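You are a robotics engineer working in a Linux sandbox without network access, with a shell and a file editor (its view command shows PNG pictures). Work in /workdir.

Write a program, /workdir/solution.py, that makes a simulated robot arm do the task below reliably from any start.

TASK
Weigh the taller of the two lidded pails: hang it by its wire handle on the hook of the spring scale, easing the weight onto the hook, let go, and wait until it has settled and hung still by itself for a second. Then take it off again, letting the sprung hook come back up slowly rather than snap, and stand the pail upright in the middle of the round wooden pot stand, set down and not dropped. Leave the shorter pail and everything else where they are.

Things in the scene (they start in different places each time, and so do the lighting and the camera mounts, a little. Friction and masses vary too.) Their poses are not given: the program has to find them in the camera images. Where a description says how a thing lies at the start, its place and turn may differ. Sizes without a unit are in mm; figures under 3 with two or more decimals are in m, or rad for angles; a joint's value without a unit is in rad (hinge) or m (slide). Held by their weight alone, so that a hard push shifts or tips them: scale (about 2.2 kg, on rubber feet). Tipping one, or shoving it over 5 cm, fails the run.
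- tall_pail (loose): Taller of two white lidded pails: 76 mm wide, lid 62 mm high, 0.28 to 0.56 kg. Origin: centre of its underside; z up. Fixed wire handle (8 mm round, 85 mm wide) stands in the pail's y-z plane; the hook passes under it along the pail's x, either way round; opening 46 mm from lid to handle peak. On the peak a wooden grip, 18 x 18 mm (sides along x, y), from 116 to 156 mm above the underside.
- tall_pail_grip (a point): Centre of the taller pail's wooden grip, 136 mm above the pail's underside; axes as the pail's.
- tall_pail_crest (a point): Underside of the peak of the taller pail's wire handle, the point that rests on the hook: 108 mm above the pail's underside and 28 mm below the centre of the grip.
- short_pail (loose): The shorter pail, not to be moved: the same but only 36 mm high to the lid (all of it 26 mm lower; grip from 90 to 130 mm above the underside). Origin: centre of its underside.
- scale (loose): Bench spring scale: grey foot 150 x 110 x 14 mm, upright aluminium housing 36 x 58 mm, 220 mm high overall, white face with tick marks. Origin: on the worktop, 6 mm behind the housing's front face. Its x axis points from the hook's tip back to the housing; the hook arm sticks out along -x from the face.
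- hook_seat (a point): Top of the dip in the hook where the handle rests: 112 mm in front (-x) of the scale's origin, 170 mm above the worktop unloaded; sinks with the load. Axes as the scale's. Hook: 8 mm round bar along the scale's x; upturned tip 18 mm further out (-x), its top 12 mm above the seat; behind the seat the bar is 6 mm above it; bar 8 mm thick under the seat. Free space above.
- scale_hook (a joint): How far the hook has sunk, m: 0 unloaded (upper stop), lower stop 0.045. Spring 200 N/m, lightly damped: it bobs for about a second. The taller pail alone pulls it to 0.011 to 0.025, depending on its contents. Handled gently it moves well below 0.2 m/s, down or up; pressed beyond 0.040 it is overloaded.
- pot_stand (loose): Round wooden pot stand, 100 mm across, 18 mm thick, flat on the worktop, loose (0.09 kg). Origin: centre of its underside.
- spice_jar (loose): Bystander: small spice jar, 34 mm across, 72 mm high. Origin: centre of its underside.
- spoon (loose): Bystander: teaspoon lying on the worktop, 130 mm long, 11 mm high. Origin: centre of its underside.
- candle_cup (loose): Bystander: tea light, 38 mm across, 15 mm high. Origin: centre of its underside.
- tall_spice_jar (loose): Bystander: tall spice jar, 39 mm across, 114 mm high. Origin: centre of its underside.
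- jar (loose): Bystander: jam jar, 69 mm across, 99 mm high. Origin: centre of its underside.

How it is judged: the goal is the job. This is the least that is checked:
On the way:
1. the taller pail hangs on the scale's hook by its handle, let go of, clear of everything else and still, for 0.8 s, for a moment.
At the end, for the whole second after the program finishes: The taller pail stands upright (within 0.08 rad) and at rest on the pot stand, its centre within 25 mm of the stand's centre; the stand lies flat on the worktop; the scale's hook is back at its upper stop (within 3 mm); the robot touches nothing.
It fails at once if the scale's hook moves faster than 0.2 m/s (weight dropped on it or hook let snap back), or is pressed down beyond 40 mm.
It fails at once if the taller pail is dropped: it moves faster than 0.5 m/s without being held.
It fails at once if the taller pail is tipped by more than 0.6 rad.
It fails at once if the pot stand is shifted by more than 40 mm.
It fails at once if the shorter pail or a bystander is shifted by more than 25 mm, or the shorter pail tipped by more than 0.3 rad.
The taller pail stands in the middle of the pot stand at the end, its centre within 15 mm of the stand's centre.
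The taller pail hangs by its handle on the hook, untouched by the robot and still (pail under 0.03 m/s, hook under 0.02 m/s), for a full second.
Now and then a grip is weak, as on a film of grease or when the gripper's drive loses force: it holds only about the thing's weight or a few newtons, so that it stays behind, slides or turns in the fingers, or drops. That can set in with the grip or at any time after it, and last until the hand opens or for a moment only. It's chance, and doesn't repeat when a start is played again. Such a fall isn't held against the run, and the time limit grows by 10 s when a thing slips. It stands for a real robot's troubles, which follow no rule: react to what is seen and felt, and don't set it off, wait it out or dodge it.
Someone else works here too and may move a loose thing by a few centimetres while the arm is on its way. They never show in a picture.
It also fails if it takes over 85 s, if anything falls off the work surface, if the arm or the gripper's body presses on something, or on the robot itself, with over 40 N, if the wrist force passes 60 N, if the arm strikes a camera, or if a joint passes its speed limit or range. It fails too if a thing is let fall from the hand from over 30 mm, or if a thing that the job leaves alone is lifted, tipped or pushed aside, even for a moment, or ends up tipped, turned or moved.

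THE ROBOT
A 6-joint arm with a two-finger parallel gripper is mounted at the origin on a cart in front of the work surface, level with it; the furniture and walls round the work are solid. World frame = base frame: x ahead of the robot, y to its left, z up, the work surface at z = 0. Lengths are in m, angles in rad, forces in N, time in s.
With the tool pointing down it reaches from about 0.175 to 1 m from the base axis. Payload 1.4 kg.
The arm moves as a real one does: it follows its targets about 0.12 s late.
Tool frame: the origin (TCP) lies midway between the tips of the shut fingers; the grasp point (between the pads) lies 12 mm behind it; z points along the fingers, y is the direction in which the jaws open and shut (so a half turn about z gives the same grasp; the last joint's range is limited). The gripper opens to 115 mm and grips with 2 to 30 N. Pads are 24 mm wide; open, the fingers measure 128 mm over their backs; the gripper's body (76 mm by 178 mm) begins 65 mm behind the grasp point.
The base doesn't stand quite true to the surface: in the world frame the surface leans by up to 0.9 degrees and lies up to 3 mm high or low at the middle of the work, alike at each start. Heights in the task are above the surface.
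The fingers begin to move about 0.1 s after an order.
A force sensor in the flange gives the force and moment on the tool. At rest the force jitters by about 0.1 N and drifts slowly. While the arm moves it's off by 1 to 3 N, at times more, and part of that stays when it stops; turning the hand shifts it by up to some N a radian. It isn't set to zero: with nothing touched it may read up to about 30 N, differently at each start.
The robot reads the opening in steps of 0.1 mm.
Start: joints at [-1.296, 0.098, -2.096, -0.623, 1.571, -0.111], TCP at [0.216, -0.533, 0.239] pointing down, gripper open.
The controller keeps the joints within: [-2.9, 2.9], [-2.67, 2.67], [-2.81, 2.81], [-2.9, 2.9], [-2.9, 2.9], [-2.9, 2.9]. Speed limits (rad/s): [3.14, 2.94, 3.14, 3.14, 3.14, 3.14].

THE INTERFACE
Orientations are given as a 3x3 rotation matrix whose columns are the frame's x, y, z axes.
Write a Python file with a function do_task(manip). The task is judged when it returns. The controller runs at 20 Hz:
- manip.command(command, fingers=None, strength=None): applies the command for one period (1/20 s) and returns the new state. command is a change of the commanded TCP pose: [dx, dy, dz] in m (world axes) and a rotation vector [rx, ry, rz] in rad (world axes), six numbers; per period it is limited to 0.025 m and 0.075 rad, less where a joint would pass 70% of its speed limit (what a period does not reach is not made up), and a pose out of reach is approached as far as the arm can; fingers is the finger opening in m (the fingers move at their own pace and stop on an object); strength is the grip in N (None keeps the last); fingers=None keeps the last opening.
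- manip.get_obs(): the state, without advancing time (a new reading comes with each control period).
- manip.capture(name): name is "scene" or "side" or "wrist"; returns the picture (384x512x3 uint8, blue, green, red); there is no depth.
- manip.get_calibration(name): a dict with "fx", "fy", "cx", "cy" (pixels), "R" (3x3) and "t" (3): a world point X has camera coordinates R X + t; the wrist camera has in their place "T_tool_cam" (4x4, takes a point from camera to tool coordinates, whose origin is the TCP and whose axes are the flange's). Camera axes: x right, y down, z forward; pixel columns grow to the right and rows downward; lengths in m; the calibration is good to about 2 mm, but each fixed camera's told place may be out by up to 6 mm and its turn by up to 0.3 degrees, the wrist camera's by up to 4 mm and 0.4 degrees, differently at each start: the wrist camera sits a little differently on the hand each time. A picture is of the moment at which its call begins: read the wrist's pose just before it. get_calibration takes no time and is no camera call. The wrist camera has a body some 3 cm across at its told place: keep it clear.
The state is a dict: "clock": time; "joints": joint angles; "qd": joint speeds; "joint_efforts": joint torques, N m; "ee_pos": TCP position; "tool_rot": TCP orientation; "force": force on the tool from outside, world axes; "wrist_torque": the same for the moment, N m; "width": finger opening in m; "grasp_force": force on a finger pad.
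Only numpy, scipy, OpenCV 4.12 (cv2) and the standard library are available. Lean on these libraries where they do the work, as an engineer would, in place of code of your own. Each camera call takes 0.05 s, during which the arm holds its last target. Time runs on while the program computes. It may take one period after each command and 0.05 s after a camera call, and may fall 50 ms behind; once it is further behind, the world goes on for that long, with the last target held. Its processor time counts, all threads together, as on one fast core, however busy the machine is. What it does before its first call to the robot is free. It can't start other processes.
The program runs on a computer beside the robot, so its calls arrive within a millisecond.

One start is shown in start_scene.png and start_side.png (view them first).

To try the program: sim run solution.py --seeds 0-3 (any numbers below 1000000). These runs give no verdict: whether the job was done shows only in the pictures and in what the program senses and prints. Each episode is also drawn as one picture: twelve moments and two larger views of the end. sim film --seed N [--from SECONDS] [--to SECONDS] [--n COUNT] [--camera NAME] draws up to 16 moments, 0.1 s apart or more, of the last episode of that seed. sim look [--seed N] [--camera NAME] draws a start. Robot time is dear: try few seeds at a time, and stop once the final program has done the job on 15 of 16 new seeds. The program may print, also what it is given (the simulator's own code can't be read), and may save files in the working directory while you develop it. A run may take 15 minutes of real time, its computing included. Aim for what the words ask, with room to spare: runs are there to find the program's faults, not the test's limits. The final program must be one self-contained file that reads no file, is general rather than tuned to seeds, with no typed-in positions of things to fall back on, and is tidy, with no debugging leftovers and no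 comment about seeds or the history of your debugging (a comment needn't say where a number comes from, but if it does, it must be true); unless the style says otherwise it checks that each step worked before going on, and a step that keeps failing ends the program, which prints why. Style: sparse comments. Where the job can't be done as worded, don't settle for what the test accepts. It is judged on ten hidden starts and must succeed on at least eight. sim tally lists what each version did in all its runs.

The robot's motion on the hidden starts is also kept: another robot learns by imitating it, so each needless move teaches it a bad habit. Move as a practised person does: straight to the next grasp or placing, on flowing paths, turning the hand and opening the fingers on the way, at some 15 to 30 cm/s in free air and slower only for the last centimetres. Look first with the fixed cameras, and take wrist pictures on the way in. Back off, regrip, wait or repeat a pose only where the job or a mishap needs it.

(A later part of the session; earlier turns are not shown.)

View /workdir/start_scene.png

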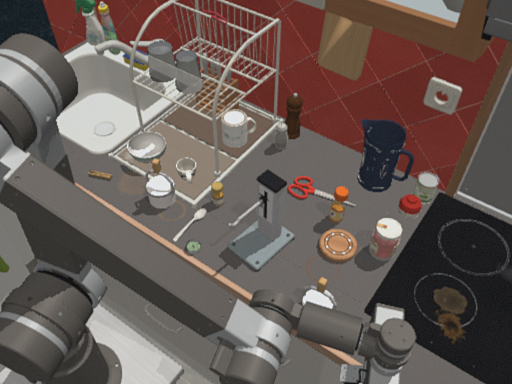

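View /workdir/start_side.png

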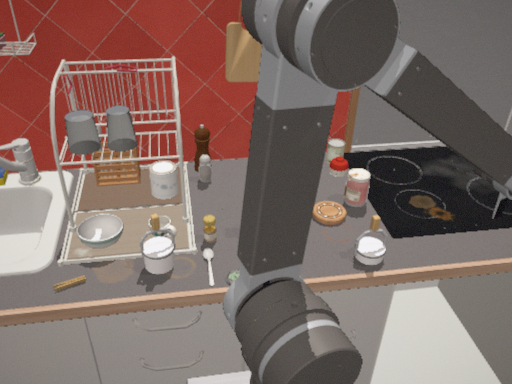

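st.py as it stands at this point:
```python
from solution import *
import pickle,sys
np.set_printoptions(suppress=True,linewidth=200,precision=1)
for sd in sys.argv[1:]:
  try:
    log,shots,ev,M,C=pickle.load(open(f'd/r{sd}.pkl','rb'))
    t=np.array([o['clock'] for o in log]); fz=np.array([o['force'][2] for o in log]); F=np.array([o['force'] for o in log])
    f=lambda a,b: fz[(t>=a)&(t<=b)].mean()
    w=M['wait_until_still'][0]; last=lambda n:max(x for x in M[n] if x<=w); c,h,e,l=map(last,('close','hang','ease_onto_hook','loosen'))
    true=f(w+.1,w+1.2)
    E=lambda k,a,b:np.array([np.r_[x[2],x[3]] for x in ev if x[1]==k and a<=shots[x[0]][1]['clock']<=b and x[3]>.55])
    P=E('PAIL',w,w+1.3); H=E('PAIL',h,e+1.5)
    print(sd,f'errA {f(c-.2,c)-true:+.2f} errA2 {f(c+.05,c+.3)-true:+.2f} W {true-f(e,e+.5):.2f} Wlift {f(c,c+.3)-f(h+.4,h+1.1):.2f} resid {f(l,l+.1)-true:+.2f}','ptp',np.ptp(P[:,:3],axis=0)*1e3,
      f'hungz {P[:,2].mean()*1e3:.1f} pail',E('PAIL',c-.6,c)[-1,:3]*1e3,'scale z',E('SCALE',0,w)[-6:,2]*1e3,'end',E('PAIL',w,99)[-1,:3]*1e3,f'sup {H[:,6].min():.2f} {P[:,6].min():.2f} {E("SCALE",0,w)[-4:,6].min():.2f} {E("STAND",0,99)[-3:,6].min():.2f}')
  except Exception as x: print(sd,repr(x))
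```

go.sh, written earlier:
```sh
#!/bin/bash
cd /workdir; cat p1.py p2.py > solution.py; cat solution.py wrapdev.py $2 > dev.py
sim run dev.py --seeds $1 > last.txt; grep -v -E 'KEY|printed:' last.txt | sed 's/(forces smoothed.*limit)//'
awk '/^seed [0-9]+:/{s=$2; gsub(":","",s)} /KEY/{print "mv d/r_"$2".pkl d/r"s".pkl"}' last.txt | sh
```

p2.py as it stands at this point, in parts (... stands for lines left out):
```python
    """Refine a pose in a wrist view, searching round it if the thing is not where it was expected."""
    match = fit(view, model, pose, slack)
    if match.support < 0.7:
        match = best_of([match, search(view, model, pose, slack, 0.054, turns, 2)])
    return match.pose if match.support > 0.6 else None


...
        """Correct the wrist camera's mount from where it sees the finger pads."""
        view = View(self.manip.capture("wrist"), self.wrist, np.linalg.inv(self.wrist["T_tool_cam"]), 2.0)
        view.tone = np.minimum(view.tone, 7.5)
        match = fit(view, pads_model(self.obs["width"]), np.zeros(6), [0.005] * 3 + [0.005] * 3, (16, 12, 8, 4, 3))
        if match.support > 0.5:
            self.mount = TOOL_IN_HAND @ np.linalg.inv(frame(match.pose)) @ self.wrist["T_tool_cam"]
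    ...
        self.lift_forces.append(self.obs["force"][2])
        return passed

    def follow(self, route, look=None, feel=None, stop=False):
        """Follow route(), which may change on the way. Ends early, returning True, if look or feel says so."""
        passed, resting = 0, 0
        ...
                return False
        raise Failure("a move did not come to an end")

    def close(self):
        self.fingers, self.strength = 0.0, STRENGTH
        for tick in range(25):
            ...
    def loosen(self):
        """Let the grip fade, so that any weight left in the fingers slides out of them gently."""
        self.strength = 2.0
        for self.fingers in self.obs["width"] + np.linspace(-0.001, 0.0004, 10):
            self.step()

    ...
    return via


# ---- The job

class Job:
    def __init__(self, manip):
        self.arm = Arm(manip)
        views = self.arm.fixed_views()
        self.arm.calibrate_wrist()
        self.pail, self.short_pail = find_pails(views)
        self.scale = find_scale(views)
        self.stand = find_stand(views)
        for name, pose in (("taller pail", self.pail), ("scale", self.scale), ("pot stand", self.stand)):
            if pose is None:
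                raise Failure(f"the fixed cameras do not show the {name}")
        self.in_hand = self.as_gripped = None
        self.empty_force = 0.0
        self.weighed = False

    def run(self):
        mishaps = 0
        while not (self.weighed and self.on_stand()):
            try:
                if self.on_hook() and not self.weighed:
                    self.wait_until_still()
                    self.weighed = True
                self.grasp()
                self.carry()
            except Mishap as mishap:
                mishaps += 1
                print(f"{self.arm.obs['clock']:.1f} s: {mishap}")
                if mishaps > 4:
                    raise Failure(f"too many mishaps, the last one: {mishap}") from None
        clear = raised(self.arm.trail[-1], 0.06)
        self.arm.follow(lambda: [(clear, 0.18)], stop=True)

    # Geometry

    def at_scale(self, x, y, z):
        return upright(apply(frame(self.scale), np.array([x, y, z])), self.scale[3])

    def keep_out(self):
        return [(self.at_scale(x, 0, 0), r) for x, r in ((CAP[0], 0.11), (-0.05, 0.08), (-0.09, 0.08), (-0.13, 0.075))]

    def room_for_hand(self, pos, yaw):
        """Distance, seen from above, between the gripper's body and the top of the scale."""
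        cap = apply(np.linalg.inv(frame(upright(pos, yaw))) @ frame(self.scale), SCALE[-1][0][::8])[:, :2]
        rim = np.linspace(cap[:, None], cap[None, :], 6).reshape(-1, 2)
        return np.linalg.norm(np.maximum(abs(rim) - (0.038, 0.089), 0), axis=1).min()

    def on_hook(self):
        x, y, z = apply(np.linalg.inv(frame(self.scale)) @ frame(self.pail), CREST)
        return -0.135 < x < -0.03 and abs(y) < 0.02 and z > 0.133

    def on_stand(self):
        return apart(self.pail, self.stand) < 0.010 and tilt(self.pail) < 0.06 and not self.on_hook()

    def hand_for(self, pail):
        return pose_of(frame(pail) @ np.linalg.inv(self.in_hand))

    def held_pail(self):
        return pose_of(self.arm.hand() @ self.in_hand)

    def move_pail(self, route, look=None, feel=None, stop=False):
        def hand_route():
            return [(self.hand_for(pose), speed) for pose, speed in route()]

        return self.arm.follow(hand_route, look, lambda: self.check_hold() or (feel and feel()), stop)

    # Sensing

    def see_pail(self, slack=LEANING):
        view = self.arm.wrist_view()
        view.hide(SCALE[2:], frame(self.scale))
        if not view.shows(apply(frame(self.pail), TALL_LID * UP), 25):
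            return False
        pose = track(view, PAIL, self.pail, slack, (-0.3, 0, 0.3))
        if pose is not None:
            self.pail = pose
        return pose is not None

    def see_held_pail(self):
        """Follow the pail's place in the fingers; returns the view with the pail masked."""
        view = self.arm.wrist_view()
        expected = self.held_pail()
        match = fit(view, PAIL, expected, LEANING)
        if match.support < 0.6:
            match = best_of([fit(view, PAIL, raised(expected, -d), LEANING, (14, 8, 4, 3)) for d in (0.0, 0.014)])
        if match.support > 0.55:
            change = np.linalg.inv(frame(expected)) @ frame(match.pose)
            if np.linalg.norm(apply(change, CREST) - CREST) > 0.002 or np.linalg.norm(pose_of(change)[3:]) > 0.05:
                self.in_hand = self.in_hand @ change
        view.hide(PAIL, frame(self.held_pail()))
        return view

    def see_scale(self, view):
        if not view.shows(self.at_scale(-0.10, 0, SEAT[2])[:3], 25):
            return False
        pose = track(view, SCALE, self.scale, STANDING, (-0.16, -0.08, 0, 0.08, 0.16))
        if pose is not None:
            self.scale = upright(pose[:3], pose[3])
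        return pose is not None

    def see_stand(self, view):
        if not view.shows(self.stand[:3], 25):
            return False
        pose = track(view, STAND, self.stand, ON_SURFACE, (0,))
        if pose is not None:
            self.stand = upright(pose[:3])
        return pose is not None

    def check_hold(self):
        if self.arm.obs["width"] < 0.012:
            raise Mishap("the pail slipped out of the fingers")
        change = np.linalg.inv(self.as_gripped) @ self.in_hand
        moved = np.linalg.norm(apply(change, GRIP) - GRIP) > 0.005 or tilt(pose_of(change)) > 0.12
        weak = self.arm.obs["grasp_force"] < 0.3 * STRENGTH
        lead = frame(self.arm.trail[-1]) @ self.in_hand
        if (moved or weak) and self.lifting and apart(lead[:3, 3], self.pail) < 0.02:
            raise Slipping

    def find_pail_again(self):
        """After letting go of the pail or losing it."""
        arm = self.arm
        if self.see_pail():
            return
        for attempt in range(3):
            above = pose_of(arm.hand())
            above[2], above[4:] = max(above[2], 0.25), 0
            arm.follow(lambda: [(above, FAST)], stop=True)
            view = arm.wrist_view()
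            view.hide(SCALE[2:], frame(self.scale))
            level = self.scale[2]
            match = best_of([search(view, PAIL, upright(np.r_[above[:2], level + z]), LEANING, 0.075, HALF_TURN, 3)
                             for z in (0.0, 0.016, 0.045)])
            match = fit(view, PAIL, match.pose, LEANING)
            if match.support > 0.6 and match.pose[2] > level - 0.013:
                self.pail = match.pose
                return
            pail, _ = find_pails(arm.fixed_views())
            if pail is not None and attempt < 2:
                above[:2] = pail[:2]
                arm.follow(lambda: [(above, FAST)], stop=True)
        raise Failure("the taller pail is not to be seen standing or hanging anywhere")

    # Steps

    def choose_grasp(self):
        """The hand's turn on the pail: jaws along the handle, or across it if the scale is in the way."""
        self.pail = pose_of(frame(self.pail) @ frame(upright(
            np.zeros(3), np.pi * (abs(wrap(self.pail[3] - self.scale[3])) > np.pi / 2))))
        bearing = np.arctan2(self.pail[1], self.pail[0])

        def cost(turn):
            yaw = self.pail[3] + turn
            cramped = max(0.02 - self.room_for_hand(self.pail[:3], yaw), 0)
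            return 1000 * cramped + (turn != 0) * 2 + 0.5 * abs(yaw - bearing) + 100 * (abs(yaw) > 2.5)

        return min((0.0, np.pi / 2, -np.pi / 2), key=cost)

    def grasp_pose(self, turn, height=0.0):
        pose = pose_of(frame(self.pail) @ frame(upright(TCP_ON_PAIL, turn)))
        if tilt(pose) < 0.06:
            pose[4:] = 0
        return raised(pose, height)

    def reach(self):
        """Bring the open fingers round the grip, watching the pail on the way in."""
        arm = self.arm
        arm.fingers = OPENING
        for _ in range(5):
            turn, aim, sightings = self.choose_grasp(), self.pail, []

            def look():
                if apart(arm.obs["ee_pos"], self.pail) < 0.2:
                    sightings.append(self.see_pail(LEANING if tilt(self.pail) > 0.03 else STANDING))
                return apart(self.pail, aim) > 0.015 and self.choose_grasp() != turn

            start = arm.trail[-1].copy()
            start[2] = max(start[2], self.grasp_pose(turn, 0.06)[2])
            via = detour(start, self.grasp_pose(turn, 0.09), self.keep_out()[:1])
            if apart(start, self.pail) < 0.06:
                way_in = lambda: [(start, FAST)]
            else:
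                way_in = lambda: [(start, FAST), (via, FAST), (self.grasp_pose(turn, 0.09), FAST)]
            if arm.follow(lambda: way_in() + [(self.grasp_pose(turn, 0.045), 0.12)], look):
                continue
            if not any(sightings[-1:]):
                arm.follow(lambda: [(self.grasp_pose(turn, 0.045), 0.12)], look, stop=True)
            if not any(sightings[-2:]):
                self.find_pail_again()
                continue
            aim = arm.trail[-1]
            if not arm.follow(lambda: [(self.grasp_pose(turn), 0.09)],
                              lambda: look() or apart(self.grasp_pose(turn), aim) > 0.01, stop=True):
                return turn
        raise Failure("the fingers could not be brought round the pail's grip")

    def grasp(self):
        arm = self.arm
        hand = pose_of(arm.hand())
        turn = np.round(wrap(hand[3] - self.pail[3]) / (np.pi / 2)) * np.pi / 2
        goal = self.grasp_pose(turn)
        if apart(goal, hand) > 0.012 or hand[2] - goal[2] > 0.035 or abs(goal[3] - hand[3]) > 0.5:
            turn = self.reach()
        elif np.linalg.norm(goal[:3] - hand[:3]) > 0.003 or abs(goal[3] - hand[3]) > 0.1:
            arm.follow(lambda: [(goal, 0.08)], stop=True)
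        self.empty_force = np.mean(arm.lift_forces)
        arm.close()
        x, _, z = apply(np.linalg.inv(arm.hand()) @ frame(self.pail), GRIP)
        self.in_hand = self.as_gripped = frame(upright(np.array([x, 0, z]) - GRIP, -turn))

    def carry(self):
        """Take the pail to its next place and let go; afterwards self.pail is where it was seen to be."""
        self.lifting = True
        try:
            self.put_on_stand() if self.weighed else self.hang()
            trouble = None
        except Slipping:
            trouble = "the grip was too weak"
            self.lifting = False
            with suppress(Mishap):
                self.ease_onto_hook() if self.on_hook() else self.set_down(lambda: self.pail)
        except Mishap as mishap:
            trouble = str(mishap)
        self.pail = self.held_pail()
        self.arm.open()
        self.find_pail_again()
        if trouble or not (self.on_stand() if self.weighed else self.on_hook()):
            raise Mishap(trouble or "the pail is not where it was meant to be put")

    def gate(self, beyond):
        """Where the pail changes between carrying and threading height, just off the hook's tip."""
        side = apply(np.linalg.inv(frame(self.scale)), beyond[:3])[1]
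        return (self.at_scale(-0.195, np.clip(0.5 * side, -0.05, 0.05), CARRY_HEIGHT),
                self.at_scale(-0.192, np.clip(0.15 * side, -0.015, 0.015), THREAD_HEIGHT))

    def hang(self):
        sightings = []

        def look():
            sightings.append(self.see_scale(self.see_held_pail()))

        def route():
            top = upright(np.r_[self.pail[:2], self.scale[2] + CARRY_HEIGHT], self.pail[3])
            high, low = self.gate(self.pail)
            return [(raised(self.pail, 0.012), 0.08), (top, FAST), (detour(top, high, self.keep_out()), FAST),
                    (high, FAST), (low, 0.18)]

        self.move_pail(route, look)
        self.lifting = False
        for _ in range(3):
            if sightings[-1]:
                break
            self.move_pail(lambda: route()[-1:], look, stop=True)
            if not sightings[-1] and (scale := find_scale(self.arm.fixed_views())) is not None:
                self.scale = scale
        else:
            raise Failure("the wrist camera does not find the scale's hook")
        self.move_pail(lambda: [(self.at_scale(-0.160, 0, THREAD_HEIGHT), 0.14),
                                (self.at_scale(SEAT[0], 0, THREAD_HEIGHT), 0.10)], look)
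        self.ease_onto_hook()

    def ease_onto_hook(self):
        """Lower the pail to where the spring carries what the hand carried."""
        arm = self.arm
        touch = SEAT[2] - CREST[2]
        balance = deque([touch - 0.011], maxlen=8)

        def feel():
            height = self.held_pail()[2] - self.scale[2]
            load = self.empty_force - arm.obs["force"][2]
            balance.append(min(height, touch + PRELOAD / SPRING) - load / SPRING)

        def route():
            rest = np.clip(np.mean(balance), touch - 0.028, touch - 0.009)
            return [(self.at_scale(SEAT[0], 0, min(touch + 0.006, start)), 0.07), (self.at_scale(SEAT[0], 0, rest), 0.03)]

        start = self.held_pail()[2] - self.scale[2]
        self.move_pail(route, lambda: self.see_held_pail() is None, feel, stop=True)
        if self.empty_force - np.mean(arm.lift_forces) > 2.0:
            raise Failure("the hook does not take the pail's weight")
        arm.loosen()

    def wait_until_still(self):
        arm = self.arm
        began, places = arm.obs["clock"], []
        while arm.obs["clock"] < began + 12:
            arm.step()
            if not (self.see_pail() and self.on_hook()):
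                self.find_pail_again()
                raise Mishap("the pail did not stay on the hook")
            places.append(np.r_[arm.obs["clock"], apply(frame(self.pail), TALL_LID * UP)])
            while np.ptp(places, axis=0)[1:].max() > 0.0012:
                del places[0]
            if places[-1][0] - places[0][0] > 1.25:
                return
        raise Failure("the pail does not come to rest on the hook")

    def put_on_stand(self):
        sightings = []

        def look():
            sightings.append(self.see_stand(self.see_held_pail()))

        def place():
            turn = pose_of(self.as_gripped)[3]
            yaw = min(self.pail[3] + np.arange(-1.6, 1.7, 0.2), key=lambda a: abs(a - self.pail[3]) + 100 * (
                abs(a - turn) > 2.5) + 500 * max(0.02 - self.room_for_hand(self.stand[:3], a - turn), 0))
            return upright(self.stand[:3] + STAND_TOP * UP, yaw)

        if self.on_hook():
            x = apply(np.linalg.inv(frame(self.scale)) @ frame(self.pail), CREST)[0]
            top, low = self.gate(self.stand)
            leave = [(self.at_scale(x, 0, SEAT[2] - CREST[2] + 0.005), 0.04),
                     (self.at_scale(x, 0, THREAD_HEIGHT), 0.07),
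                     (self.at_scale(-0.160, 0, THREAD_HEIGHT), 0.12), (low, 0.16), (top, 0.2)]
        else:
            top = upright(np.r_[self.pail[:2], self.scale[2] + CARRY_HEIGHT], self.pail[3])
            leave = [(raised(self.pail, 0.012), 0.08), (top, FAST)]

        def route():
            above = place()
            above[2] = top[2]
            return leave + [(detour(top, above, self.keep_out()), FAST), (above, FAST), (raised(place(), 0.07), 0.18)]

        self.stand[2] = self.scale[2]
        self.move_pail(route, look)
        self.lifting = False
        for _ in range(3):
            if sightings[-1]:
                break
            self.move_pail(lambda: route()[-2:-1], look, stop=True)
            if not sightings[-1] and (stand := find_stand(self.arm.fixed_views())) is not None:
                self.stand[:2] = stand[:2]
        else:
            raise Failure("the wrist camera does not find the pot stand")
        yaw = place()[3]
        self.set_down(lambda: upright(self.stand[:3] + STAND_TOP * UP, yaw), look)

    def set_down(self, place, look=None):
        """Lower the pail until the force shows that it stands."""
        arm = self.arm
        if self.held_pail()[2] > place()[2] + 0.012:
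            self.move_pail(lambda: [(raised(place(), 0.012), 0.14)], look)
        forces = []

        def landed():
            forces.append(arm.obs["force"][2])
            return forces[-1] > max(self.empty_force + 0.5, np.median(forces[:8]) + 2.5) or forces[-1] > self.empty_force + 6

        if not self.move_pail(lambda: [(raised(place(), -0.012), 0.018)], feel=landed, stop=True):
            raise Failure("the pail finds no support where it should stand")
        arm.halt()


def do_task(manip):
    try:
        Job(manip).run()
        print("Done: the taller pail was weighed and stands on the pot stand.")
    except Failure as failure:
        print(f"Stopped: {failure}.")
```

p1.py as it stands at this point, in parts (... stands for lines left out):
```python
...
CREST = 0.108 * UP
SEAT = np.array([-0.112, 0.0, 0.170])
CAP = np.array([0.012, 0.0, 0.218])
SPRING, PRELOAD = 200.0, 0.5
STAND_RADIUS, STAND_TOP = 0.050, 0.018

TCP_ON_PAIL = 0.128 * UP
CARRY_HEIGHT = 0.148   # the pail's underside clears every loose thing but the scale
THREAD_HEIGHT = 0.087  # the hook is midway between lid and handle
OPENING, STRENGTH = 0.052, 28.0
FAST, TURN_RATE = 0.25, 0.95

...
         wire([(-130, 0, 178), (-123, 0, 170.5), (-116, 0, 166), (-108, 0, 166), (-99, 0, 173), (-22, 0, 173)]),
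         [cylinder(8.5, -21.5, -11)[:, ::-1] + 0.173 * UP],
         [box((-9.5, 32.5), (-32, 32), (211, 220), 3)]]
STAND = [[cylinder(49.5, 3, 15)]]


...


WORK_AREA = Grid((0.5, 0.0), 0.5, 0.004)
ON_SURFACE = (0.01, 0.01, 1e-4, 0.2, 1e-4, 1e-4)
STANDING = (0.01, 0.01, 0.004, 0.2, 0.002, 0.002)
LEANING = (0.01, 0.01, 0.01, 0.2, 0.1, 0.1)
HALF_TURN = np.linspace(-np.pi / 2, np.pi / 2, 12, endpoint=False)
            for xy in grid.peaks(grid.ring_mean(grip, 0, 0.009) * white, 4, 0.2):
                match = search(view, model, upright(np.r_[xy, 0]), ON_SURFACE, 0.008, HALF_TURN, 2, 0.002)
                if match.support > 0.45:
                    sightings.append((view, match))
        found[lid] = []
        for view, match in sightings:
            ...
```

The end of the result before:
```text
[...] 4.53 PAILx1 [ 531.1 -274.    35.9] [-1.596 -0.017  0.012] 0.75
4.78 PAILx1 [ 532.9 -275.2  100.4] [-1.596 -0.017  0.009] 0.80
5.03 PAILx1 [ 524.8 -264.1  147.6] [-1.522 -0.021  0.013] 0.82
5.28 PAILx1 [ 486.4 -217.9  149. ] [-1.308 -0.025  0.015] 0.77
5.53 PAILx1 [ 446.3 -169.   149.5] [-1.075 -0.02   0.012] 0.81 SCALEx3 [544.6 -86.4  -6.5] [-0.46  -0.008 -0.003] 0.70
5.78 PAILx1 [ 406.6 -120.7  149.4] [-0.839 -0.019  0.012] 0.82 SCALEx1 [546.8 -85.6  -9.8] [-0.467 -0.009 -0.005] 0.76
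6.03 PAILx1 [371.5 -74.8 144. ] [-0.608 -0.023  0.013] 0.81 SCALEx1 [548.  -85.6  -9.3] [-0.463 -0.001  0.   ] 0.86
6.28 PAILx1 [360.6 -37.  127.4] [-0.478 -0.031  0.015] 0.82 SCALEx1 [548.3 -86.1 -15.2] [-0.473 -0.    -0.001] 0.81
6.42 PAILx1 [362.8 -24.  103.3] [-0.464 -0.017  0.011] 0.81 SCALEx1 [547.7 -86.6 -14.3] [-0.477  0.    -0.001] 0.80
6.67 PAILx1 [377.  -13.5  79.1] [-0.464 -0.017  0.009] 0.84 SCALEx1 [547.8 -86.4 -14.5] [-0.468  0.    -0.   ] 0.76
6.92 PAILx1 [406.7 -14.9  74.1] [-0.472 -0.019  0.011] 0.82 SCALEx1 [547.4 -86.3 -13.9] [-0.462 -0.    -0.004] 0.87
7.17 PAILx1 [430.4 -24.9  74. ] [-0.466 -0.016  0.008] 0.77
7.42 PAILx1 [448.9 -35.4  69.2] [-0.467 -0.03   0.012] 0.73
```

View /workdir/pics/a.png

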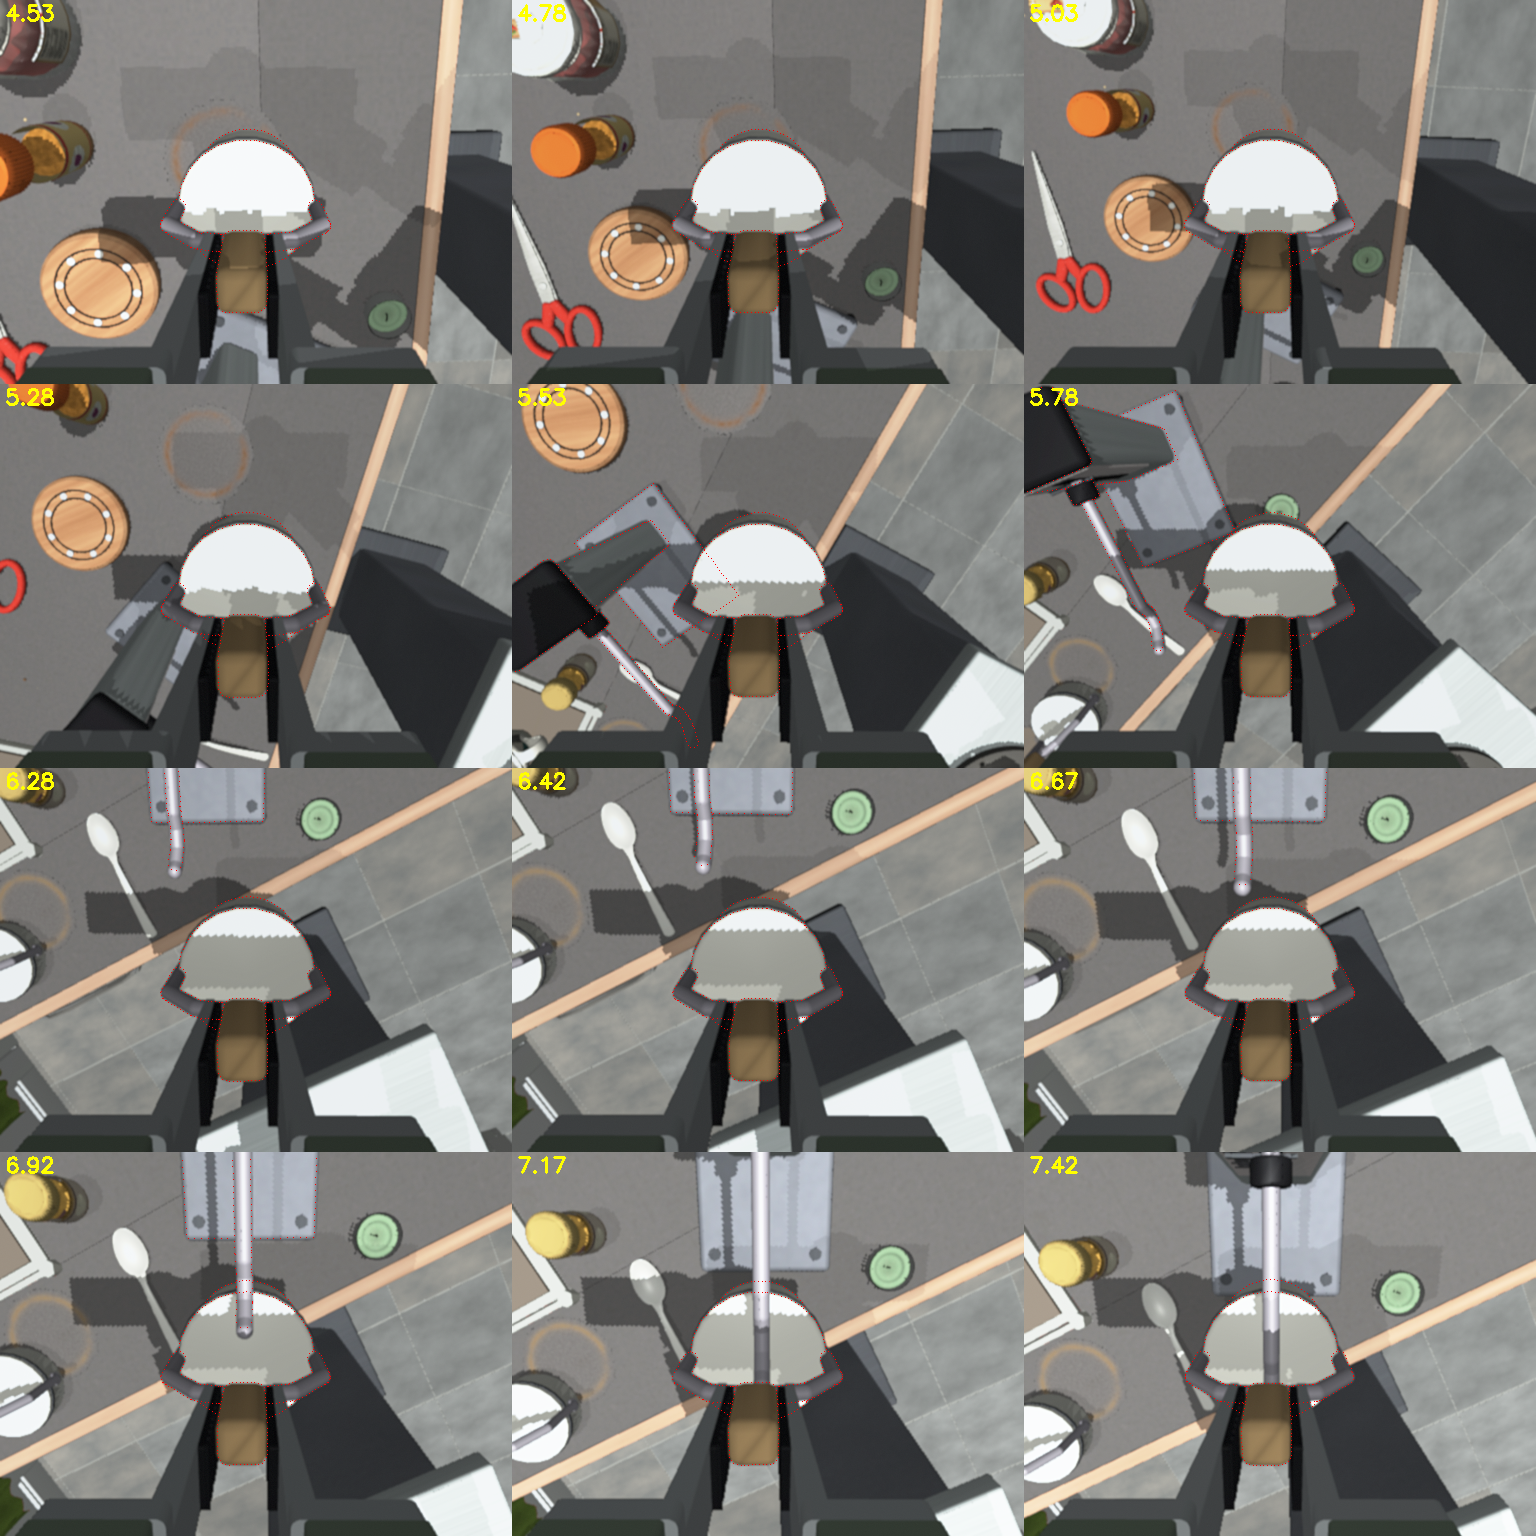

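```bash
cd /workdir; python3 - <<'E'
s=open('p2.py').read()
s=s[:s.index("# ---- The job")]
s=s.replace('''        match = best_of([match, search(view, model, pose, slack, 0.054, turns, 2)])
    return match.pose if match.support > 0.6 else None''','''        elsewhere = search(view, model, pose, slack, 0.054, turns, 2)
        if elsewhere.support > match.support + 0.05:
            match = elsewhere
    return match.pose if match.support > 0.57 else None''')
s=s.replace("np.linspace(-0.001, 0.0004, 10)","np.linspace(0, 0.0005, 7)")
s=s.replace('''        for self.fingers in self.obs["width"] + np.linspace(0, 0.0005, 7):
''','''        for width in self.obs["width"] + np.linspace(0, 0.0005, 7):
            self.fingers = width
''')
s=s.replace("[0.005] * 3 + [0.005] * 3","[0.005] * 6")
s+='''# ---- The job

class Job:
    def __init__(self, manip):
        self.arm = Arm(manip)
        views = self.arm.fixed_views()
        self.arm.calibrate_wrist()
        self.pail, _ = find_pails(views)
        self.scale = find_scale(views)
        self.stand = find_stand(views)
        if self.pail is None or self.scale is None:
            raise Failure("the fixed cameras do not show both the taller pail and the scale")
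        self.level = None
        self.in_hand = self.as_gripped = None
        self.empty_force = 0.0
        self.lifting = self.weighed = False

    def run(self):
        mishaps = 0
        while not (self.weighed and self.on_stand()):
            try:
                if self.on_hook() and not self.weighed:
                    self.wait_until_still()
                    self.weighed = True
                self.grasp()
                self.carry()
            except Mishap as mishap:
                mishaps += 1
                print(f"At {self.arm.obs['clock']:.1f} s: {mishap}.")
                if mishaps > 4:
                    raise Failure(f"too many mishaps, the last one: {mishap}") from None
        clear = raised(self.arm.trail[-1], 0.06)
        self.arm.follow(lambda: [(clear, 0.18)], stop=True)

    # Geometry

    def at_scale(self, x, y, z):
        return upright(apply(frame(self.scale), np.array([x, y, z])), self.scale[3])

    def from_scale(self, point):
        return apply(np.linalg.inv(frame(self.scale)), point[:3])

    def keep_out(self):
        """Discs round the housing and the hook that the pail's centre stays out of at carrying height."""
        discs = (CAP[0], 0.11), (-0.05, 0.08), (-0.09, 0.08), (-0.13, 0.075)
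        return [(self.at_scale(x, 0, 0), radius) for x, radius in discs]

    def gate(self, beyond):
        """Upper and lower end of the slope between carrying and threading height, just off the hook's tip."""
        side = np.clip(self.from_scale(beyond)[1], -0.1, 0.1)
        return self.at_scale(-0.195, 0.5 * side, CARRY_HEIGHT), self.at_scale(-0.192, 0.15 * side, THREAD_HEIGHT)

    def lift_route(self):
        """From standing to carrying height; straight up unless the hook overhangs the pail."""
        pos = self.from_scale(self.pail)[:2]
        away = pos - (np.clip(pos[0], -0.134, 0), 0)
        pos += away * max(0.06 / (np.linalg.norm(away) + 1e-9) - 1, 0)
        middle, top = (upright(self.at_scale(*pos, z)[:3], self.pail[3]) for z in (0.06, CARRY_HEIGHT))
        return [(raised(self.pail, 0.012), 0.08), (middle, FAST), (top, FAST)]

    def room_for_hand(self, pos, yaw):
        """Distance, seen from above, between the gripper's body and the top of the scale."""
        cap = apply(np.linalg.inv(frame(upright(pos, yaw))) @ frame(self.scale), CAP_TOP)[:, :2]
        return np.linalg.norm(np.maximum(abs(cap) - (0.038, 0.089), 0), axis=1).min()

    def on_hook(self):
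        x, y, z = self.from_scale(apply(frame(self.pail), CREST))
        return -0.135 < x < -0.03 and abs(y) < 0.02 and z > 0.133

    def on_stand(self):
        return apart(self.pail, self.stand) < 0.010 and tilt(self.pail) < 0.07

    def hand_for(self, pail, anchor):
        """The hand pose that brings a point of the held pail to its place; a slight tilt is left alone."""
        hand = pose_of(frame(pail) @ np.linalg.inv(self.in_hand))
        hand[4:] = np.clip(hand[4:] * np.clip(tilt(hand) / 0.06 - 1, 0, 1), -0.5, 0.5)
        hand[:3] += apply(frame(pail), anchor) - apply(frame(hand) @ self.in_hand, anchor)
        return hand

    def held_pail(self):
        return pose_of(self.arm.hand() @ self.in_hand)

    def move_pail(self, route, look=None, feel=None, stop=False, anchor=CREST):
        def hand_route():
            return [(self.hand_for(pose, anchor), speed) for pose, speed in route()]

        def feel_all():
            self.check_hold()
            return feel and feel()

        return self.arm.follow(hand_route, look, feel_all, stop)

    # Sensing

    def see_pail(self, slack=LEANING):
        view = self.arm.wrist_view()
        view.hide(SCALE[2:], frame(self.scale))
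        if not view.shows(apply(frame(self.pail), TALL_LID * UP), 25):
            return False
        pose = track(view, PAIL, self.pail, slack, (-0.3, 0, 0.3))
        if pose is None or pose[2] < SUNKEN:
            return False
        self.pail = pose
        return True

    def see_held_pail(self):
        """Follow the pail's place in the fingers; returns the view with the pail masked."""
        view = self.arm.wrist_view()
        expected = self.held_pail()
        match = fit(view, PAIL, expected, LEANING)
        if match.support < 0.6:
            match = best_of([fit(view, PAIL, raised(expected, -d), LEANING, (14, 8, 4, 3)) for d in (0.0, 0.014)])
        if match.support > 0.55:
            change = pose_of(np.linalg.inv(frame(expected)) @ frame(match.pose))
            trust = np.clip(np.linalg.norm(change[:3]) / 0.006, 0.3, 1)
            self.in_hand = self.in_hand @ frame(trust * change)
        view.hide(PAIL, frame(self.held_pail()))
        return view

    def see_scale(self, view):
        if not view.shows(self.at_scale(-0.10, 0, SEAT[2])[:3], 25):
            return False
        pose = track(view, SCALE, self.scale, ON_SLOPE, (-0.16, -0.08, 0, 0.08, 0.16))
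        if pose is not None:
            self.scale = upright(pose[:3], pose[3])
            self.scale[:2] += (apply(frame(pose), SEAT) - apply(frame(self.scale), SEAT))[:2]
        return pose is not None

    def see_stand(self, view):
        if not view.shows(self.stand[:3], 25):
            return False
        pose = track(view, STAND, self.stand, ON_SURFACE, (0,))
        if pose is not None:
            self.stand = upright(pose[:3])
        return pose is not None

    def check_hold(self):
        if self.arm.obs["width"] < 0.012:
            raise Mishap("the pail slipped out of the fingers")
        change = np.linalg.inv(self.as_gripped) @ self.in_hand
        moved = np.linalg.norm(apply(change, GRIP) - GRIP) > 0.005 or tilt(pose_of(change)) > 0.12
        weak = self.arm.obs["grasp_force"] < 0.3 * STRENGTH
        if (moved or weak) and self.lifting and apart(self.arm.trail[-1], apply(frame(self.pail), GRIP)) < 0.02:
            raise Slipping

    def spot_pail(self, near):
        """Look for the pail on the worktop, on the stand or the scale's foot, or on the hook."""
        view = self.arm.wrist_view()
        view.hide(SCALE[2:], frame(self.scale))
        guesses = [upright(np.r_[near[:2], self.scale[2] + z]) for z in (0.0, 0.016, 0.042)]
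        match = best_of([search(view, PAIL, guess, LEANING, 0.072, HALF_TURN, 3) for guess in guesses])
        match = fit(view, PAIL, match.pose, LEANING, (8, 6, 4, 3, 3))
        if match.support < 0.6 or match.pose[2] < SUNKEN:
            return False
        self.pail = match.pose
        return True

    def likely_places(self):
        yield self.pail
        yield from (pose for pose in find_pails(self.arm.fixed_views()) if pose is not None)

    def find_pail_again(self):
        if self.spot_pail(self.pail):
            return
        for place in self.likely_places():
            risen = upright(np.r_[self.arm.trail[-1][:2], 0.26], self.arm.trail[-1][3])
            above = np.r_[place[:2], risen[2:]]
            self.arm.follow(lambda: [(risen, FAST), (above, FAST)], stop=True)
            if self.spot_pail(place):
                return
        raise Failure("the taller pail is not to be seen standing or hanging anywhere")

    # Steps

    def choose_grasp(self):
        """The hand's turn on the pail: jaws along the handle, or across it if the scale is in the way."""
        if abs(wrap(self.pail[3] - self.scale[3])) > np.pi / 2:
            self.pail = pose_of(frame(self.pail) @ frame(upright(np.zeros(3), np.pi)))
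        bearing = np.arctan2(self.pail[1], self.pail[0])

        def cost(turn):
            yaw = self.pail[3] + turn
            cramped = max(0.02 - self.room_for_hand(self.pail[:3], yaw), 0)
            return 1000 * cramped + 2 * (turn != 0) + 0.5 * abs(yaw - bearing) + 100 * (abs(yaw - bearing) > 2.4)

        return min((0.0, np.pi / 2, -np.pi / 2), key=cost)

    def grasp_pose(self, turn, height=0.0):
        pose = pose_of(frame(self.pail) @ frame(upright(TCP_ON_PAIL, turn)))
        if tilt(pose) < 0.06:
            pose[4:] = 0
        return raised(pose, height)

    def reach(self):
        """Bring the open fingers round the grip, watching on the way in. False if that needs a new plan."""
        arm = self.arm
        arm.fingers = OPENING
        turn, planned, sightings = self.choose_grasp(), self.pail, [False]

        def look():
            if apart(arm.obs["ee_pos"], self.pail) < 0.25:
                sightings.append(self.see_pail(LEANING if tilt(self.pail) > 0.03 else STANDING))
            cramped = self.room_for_hand(self.pail[:3], self.pail[3] + turn) < 0.01
            return cramped and apart(self.pail, planned) > 0.004

        def way_in():
            approach = [(via, FAST), (self.grasp_pose(turn, 0.09), FAST)] if apart(start, planned) > 0.06 else []
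            return [(start, FAST), *approach, (self.grasp_pose(turn, 0.045), 0.12)]

        start = arm.trail[-1].copy()
        start[2] = max(start[2], self.grasp_pose(turn, 0.065)[2])
        via = detour(start, self.grasp_pose(turn, 0.09), self.keep_out()[:1])
        if arm.follow(way_in, look, near=lambda: apart(arm.obs["ee_pos"], self.pail) < 0.22):
            return False
        if not sightings[-1] and arm.follow(lambda: way_in()[-1:], look, stop=True):
            return False
        if not any(sightings[-2:]):
            self.find_pail_again()
            return False
        aim = arm.trail[-1]
        return not arm.follow(lambda: [(self.grasp_pose(turn), 0.09)],
                              lambda: look() or apart(self.grasp_pose(turn), aim) > 0.01, stop=True)

    def offset_from_grip(self):
        """The nearest turn of the hand on the pail, and the move that is left to grasp it so."""
        hand = pose_of(self.arm.hand())
        turn = np.round(wrap(hand[3] - self.pail[3]) / (np.pi / 2)) * np.pi / 2
        return turn, self.grasp_pose(turn) - hand

    def grasp(self):
        arm = self.arm
        if tilt(self.pail) > 0.6:
            raise Failure("the pail has fallen over")
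        turn, left = self.offset_from_grip()
        if np.hypot(*left[:2]) > 0.012 or left[2] < -0.05 or abs(left[3]) > 0.5:
            if not any(self.reach() for _ in range(5)):
                raise Failure("the fingers could not be brought round the pail's grip")
        elif np.linalg.norm(left[:3]) > 0.004 or abs(left[3]) > 0.1:
            arm.follow(lambda: [(self.grasp_pose(turn), 0.09)], stop=True)
        if self.level is None:
            self.level = self.scale[2] = self.pail[2]
        self.empty_force = np.mean(arm.lift_forces)
        arm.close()
        # The pail looks the same after a half turn; the hand keeps its camera on the far side.
        turn = self.offset_from_grip()[0]
        if abs(turn) > 2:
            self.pail, turn = pose_of(frame(self.pail) @ frame(upright(np.zeros(3), np.pi))), 0.0
        x, _, z = apply(np.linalg.inv(arm.hand()) @ frame(self.pail), GRIP)
        self.in_hand = self.as_gripped = frame(upright(np.array([x, 0, z]) - GRIP, -turn))

    def carry(self):
        """Take the pail to its next place, let go and see where it is."""
        self.lifting, trouble, lost = True, None, False
        try:
            try:
                (self.put_on_stand if self.weighed else self.hang)()
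            except Slipping:
                self.lifting, trouble = False, "the grip was too weak"
                if self.on_hook():
                    self.ease_onto_hook()
                else:
                    self.set_down(lambda: self.pail, self.watch_hold)
        except Mishap as mishap:
            trouble, lost = str(mishap), True
        self.pail = self.held_pail()
        self.arm.open()
        if lost or not self.see_pail():
            self.find_pail_again()
        if trouble or not (self.on_stand() if self.weighed else self.on_hook()):
            raise Mishap(trouble or "the pail is not where it was meant to be put")

    def watch_hold(self):
        self.see_held_pail()

    def hang(self):
        sightings = [False]
        lift = self.lift_route()

        def look():
            sightings.append(self.see_scale(self.see_held_pail()))

        def to_gate():
            high, low = self.gate(self.pail)
            return lift + [(detour(lift[-1][0], high, self.keep_out()), FAST), (high, FAST), (low, 0.18)]

        def thread():
            return [(self.at_scale(-0.160, 0, THREAD_HEIGHT), 0.14), (self.at_scale(SEAT[0], 0, THREAD_HEIGHT), 0.10)]

        self.move_pail(to_gate, look)
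        self.lifting = False
        for _ in range(3):
            if not sightings[-1]:
                self.move_pail(lambda: to_gate()[-1:], look, stop=True)
            if not any(sightings[-2:]):
                scale = find_scale(self.arm.fixed_views())
                if scale is not None:
                    self.scale = upright(np.r_[scale[:2], self.level], scale[3])
                continue
            self.move_pail(thread, look)
            if self.ease_onto_hook():
                self.arm.loosen()
                return
            self.move_pail(lambda: thread()[::-1] + to_gate()[-1:], look)
        raise Failure("the handle could not be brought onto the scale's hook")

    def ease_onto_hook(self):
        """Lower the pail to where the spring carries what the hand carried; True if it does."""
        arm = self.arm
        touch = SEAT[2] - CREST[2]
        start = min(self.held_pail()[2] - self.level, touch + 0.008)
        balance = deque([min(start, touch - 0.011)], maxlen=8)

        def feel():
            load = self.empty_force - arm.obs["force"][2]
            balance.append(min(self.held_pail()[2] - self.level, touch) - load / SPRING)

        def route():
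            rest = np.clip(np.mean(balance), touch - 0.030, touch - 0.006)
            return [(self.at_scale(SEAT[0], 0, start), 0.07), (self.at_scale(SEAT[0], 0, rest), 0.03)]

        self.move_pail(route, self.watch_hold, feel, stop=True)
        return self.empty_force - np.mean(arm.lift_forces) < 1.5

    def wait_until_still(self):
        """Watch the free pail until it has neither swung nor bobbed for well over a second."""
        arm = self.arm
        began, lid = arm.obs["clock"], deque(maxlen=15)
        stand = find_stand(arm.fixed_views())
        if stand is None and self.stand is None:
            raise Failure("the fixed cameras do not show the pot stand")
        self.stand = upright(np.r_[(self.stand if stand is None else stand)[:2], self.level])
        while arm.obs["clock"] < began + 20:
            arm.step()
            if not (self.see_pail() or self.see_pail()):
                self.find_pail_again()
            if not self.on_hook():
                raise Mishap("the pail did not stay on the hook")
            lid.append(apply(frame(self.pail), TALL_LID * UP))
            spread = np.std(lid, axis=0)
            if len(lid) == lid.maxlen and np.hypot(*spread[:2]) < 0.0006 and spread[2] < 0.0004:
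                return
        raise Failure("the pail does not come to rest on the hook")

    def place_on_stand(self):
        """The pail's pose on the stand, turned only as far as the gripper needs to clear the scale."""
        turn = pose_of(self.as_gripped)[3]
        bearing = np.arctan2(self.stand[1], self.stand[0])

        def cost(yaw):
            cramped = max(0.02 - self.room_for_hand(self.stand[:3], yaw - turn), 0)
            return abs(yaw - self.pail[3]) + 500 * cramped + 100 * (abs(yaw - turn - bearing) > 2.4)

        return upright(self.stand[:3] + STAND_TOP * UP, min(self.pail[3] + np.linspace(-1.6, 1.6, 17), key=cost))

    def put_on_stand(self):
        sightings = [False]
        place = self.place_on_stand()

        def look():
            sightings.append(self.see_stand(self.see_held_pail()))
            if apart(place, self.stand) > 0.005:
                place[:] = self.place_on_stand()
            place[:2] = self.stand[:2]

        if self.on_hook():
            x = self.from_scale(apply(frame(self.pail), CREST))[0]
            high, low = self.gate(self.stand)
            leave = [(self.at_scale(x, 0, SEAT[2] - CREST[2] + 0.006), 0.04),
                     (self.at_scale(x, 0, THREAD_HEIGHT), 0.07),
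                     (self.at_scale(-0.160, 0, THREAD_HEIGHT), 0.12), (low, 0.16), (high, 0.2)]
        else:
            leave = self.lift_route()

        def route():
            above = raised(place, CARRY_HEIGHT - STAND_TOP)
            via = detour(leave[-1][0], above, self.keep_out())
            return leave + [(via, FAST), (above, FAST), (raised(place, 0.07), 0.18)]

        self.move_pail(route, look)
        self.lifting = False
        for _ in range(3):
            if any(sightings[-2:]):
                self.set_down(lambda: place, look)
                return
            stand = find_stand(self.arm.fixed_views())
            if stand is not None:
                self.stand[:2] = stand[:2]
            self.move_pail(lambda: route()[-2:-1], look, stop=True)
        raise Failure("the wrist camera does not find the pot stand")

    def set_down(self, place, look):
        """Lower the pail until the force shows that it stands."""
        arm, underside = self.arm, np.zeros(3)

        def pressing(limit):
            return lambda: arm.obs["force"][2] > self.empty_force + limit

        landed = False
        if self.held_pail()[2] > place()[2] + 0.012:
            landed = self.move_pail(lambda: [(raised(place(), 0.012), 0.14)], look, pressing(5), anchor=underside)
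        if not landed:
            landed = self.move_pail(lambda: [(raised(place(), -0.014), 0.02)], None, pressing(1), True, underside)
        arm.halt()
        if not landed:
            raise Mishap("the pail was not felt to land")


def do_task(manip):
    try:
        Job(manip).run()
        print("Done: the taller pail was weighed and stands on the pot stand.")
    except Failure as failure:
        print(f"Stopped: {failure}.")
'''
s=s.replace('''            if apart(arm.obs["ee_pos"], self.pail) < 0.25:
                sightings.append''','''            sightings.append''')
a=s.index("    def follow("); b=s.index("    def close(")
s=s[:a]+'''    def follow(self, route, look=None, feel=None, stop=False, near=lambda: True):
        """Follow route(), which may change on the way. Ends early, returning True, if look or feel says so."""
        passed, resting, phase = 0, 0, 0
        for _ in range(300):
            waypoints = route()
            passed = min(passed, len(waypoints) - 1)
            phase = (phase + 1) % 4 if look and near() else 0
            # The periods on either side of a picture make up for the time it takes.
            passed += self.step(waypoints[passed:], 3 if phase >= 2 else 2)
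            if (feel and feel()) or (phase == 2 and look()):
                return True
            resting += passed == len(waypoints)
            if resting > (8 if stop else 0):
                return False
        raise Failure("a move did not come to an end")

'''+s[b:]
open('p2.py','w').write(s)
s=open('p1.py').read()
s=s.replace("SPRING, PRELOAD = 200.0, 0.5","SPRING = 200.0")
s=s.replace("STANDING = (","ON_SLOPE = (0.01, 0.01, 1e-5, 0.2, 0.008, 0.008)\nSTANDING = (").replace("ON_SURFACE = (0.01, 0.01, 1e-4","ON_SURFACE = (0.01, 0.01, 1e-5")
s=s.replace("STAND = [[","CAP_TOP = np.mgrid[-9.5:32.5:8j, -32:32:10j, 220:221].reshape(3, -1).T / 1000\nSTAND = [[")
s=s.replace("OPENING, STR","SUNKEN = -0.018        # a taller pail that seems to stand this low is really the shorter one\nOPENING, STR")
open('p1.py','w').write(s)
E
./go.sh 20-27; python3 st.py 2{0..7}
```

```text
seed 20: ran (19.42 s, 0.68 s of it while the program computed)
  peaks : {'wrist_N': 12.96, 'joint_speed': 0.27}; upsets: ['tall_pail was moved 26 mm at 1.9 s']
    Done: the taller pail was weighed and stands on the pot stand.
    reach@0.0 close@4.0 hang@4.4 ease_onto_hook@8.0 loosen@9.7 open@10.0 wait_until_still@10.3 close@11.9 put_on_stand@12.4 set_down@15.4 open@17.0
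    pail-stand [ 0.0015  0.0002  0.0142  0.4289 -0.0183 -0.0153]
seed 21: ran (19.55 s, 0.6 s of it while the program computed)
  peaks : {'wrist_N': 10.67, 'joint_speed': 0.27}
    Done: the taller pail was weighed and stands on the pot stand.
    reach@0.0 close@4.3 hang@4.8 ease_onto_hook@7.6 loosen@9.2 open@9.6 wait_until_still@9.9 close@11.5 put_on_stand@12.0 set_down@15.4 open@17.1
    pail-stand [ 0.0019  0.0007  0.013  -0.531  -0.014   0.0128]
seed 22: ran (17.32 s, 0.57 s of it while the program computed)
  peaks : {'wrist_N': 8.75, 'joint_speed': 0.26}
    Done: the taller pail was weighed and stands on the pot stand.
    reach@0.0 close@3.8 hang@4.2 ease_onto_hook@6.2 loosen@7.8 open@8.2 wait_until_still@8.4 close@10.1 put_on_stand@10.6 set_down@13.4 open@14.8
    pail-stand [ 0.001  -0.0004  0.0187 -0.2908 -0.0259 -0.0036]
seed 23: ran (20.27 s, 0.42 s of it while the program computed)
  peaks : {'wrist_N': 7.47, 'joint_speed': 0.31}; upsets: ['tall_pail was moved 27 mm at 2.2 s']
    Done: the taller pail was weighed and stands on the pot stand.
    reach@0.0 close@4.2 hang@4.6 ease_onto_hook@8.1 loosen@9.9 open@10.2 wait_until_still@10.5 close@12.1 put_on_stand@12.6 set_down@16.3 open@17.8
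    pail-stand [ 0.0005 -0.0011  0.0164 -0.0692 -0.0163 -0.0041]
seed 24: ran (24.06 s, 1.16 s of it while the program computed)
  peaks : {'wrist_N': 7.21, 'joint_speed': 0.3}; upsets: ['tall_pail was moved 35 mm at 6.4 s']
    Done: the taller pail was weighed and stands on the pot stand.
    reach@0.0 find_pail_again@3.0 reach@6.7 close@8.7 hang@9.2 ease_onto_hook@12.4 loosen@14.0 open@14.3 wait_until_still@14.6 close@16.8 put_on_stand@17.2 set_down@20.3 open@21.7
    pail-stand [ 0.0007 -0.0003  0.0188 -0.0312 -0.0302 -0.0111]
seed 25: ran (19.65 s, 0.65 s of it while the program computed)
  peaks : {'wrist_N': 14.38, 'joint_speed': 0.32}
    Done: the taller pail was weighed and stands on the pot stand.
    reach@0.0 close@4.0 hang@4.4 ease_onto_hook@8.0 loosen@9.7 open@10.0 wait_until_still@10.3 close@11.9 put_on_stand@12.4 set_down@15.5 open@17.2
    pail-stand [ 0.0006 -0.      0.0126 -0.0586 -0.0212 -0.0011]
seed 26: ran (19.41 s, 0.51 s of it while the program computed)
  peaks : {'wrist_N': 8.71, 'joint_speed': 0.29}
    Done: the taller pail was weighed and stands on the pot stand.
    reach@0.0 close@4.0 hang@4.4 ease_onto_hook@7.4 loosen@9.1 open@9.5 wait_until_still@9.8 close@11.9 put_on_stand@12.3 set_down@15.6 open@17.0
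    pail-stand [ 0.0013 -0.0016  0.0173 -0.037  -0.015  -0.0074]
seed 27: ran (20.07 s, 0.38 s of it while the program computed)
  peaks : {'wrist_N': 13.08, 'joint_speed': 0.25}; upsets: ['tall_pail was moved 32 mm at 3.6 s']
    Done: the taller pail was weighed and stands on the pot stand.
    reach@0.0 close@5.5 hang@5.9 ease_onto_hook@9.1 loosen@10.7 open@11.1 wait_until_still@11.4 close@13.0 put_on_stand@13.5 set_down@16.3 open@17.7
    pail-stand [ 0.0008 -0.0006  0.0203 -0.5964 -0.0313 -0.0002]
seed 20 drawn, picture: /workdir/pics/film_57_20.png
seed 21 drawn, picture: /workdir/pics/film_57_21.png
seed 22 drawn, picture: /workdir/pics/film_57_22.png
seed 23 drawn, picture: /workdir/pics/film_57_23.png
seed 24 drawn, picture: /workdir/pics/film_57_24.png
seed 25 drawn, picture: /workdir/pics/film_57_25.png
seed 26 drawn, picture: /workdir/pics/film_57_26.png
seed 27 drawn, picture: /workdir/pics/film_57_27.png
8 run
20 errA +0.84 errA2 +0.20 W 2.92 Wlift 3.77 resid +0.96 ptp [0.5 1.2 0.3] hungz 43.3 pail [ 416.5 -375.    -4.7] scale z [-4.7 -4.7 -4.7 -4.7 -4.7 -4.7] end [453.8 196.3   9.4] sup 0.70 0.73 0.86 0.76
21 errA +0.21 errA2 +0.29 W 2.93 Wlift 3.86 resid +0.26 ptp [0.1 0.3 0.4] hungz 42.5 pail [ 482.5 -276.8   -5.4] scale z [-5.4 -5.4 -5.4 -5.4 -5.4 -5.4] end [469.5 307.6   7.6] sup 0.80 0.84 0.55 0.82
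22 errA +0.28 errA2 -0.02 W 2.80 Wlift 3.66 resid -0.12 ptp [0.8 1.  0.2] hungz 42.9 pail [ 472.5 -211.5   -5.5] scale z [-5.5 -5.5 -5.5 -5.5 -5.5 -5.5] end [ 587.  -316.6   13.2] sup 0.74 0.78 0.75 0.93
23 errA +0.43 errA2 +0.46 W 4.49 Wlift 5.09 resid +0.37 ptp [0.4 1.3 0.2] hungz 37.8 pail [ 671.9 -218.1   -3.2] scale z [-3.2 -3.2 -3.2 -3.2 -3.2 -3.2] end [ 468.  -343.6   13.3] sup 0.72 0.81 0.67 0.71
24 errA -0.64 errA2 -0.53 W 3.74 Wlift 3.41 resid -0.23 ptp [0.8 1.3 0.4] hungz 43.2 pail [418.2 178.3  -4.5] scale z [-4.5 -4.5 -4.5 -4.5 -4.5 -4.5] end [ 549.  -300.6   14.3] sup 0.70 0.78 0.68 0.93
25 errA +0.22 errA2 +0.43 W 3.48 Wlift 4.52 resid +0.03 ptp [0.1 1.5 0.4] hungz 36.1 pail [ 546.  -217.4   -4.4] scale z [-4.4 -4.4 -4.4 -4.4 -4.4 -4.4] end [431.7 213.4   8.2] sup 0.70 0.70 0.72 0.84
26 errA -0.46 errA2 -0.24 W 4.49 Wlift 4.46 resid -1.00 ptp [4.  1.9 1.4] hungz 35.6 pail [ 580.  -257.2   -4.3] scale z [-4.3 -4.3 -4.3 -4.3 -4.3 -4.3] end [ 471.9 -332.9   13. ] sup 0.71 0.80 0.63 0.81
27 errA +0.25 errA2 +0.47 W 3.58 Wlift 4.72 resid -0.19 ptp [0.7 1.7 0.2] hungz 38.1 pail [460.1 302.5  -8.9] scale z [-8.9 -8.9 -8.9 -8.9] end [ 433.9 -257.    11.3] sup 0.72 0.77 0.78 0.96
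```

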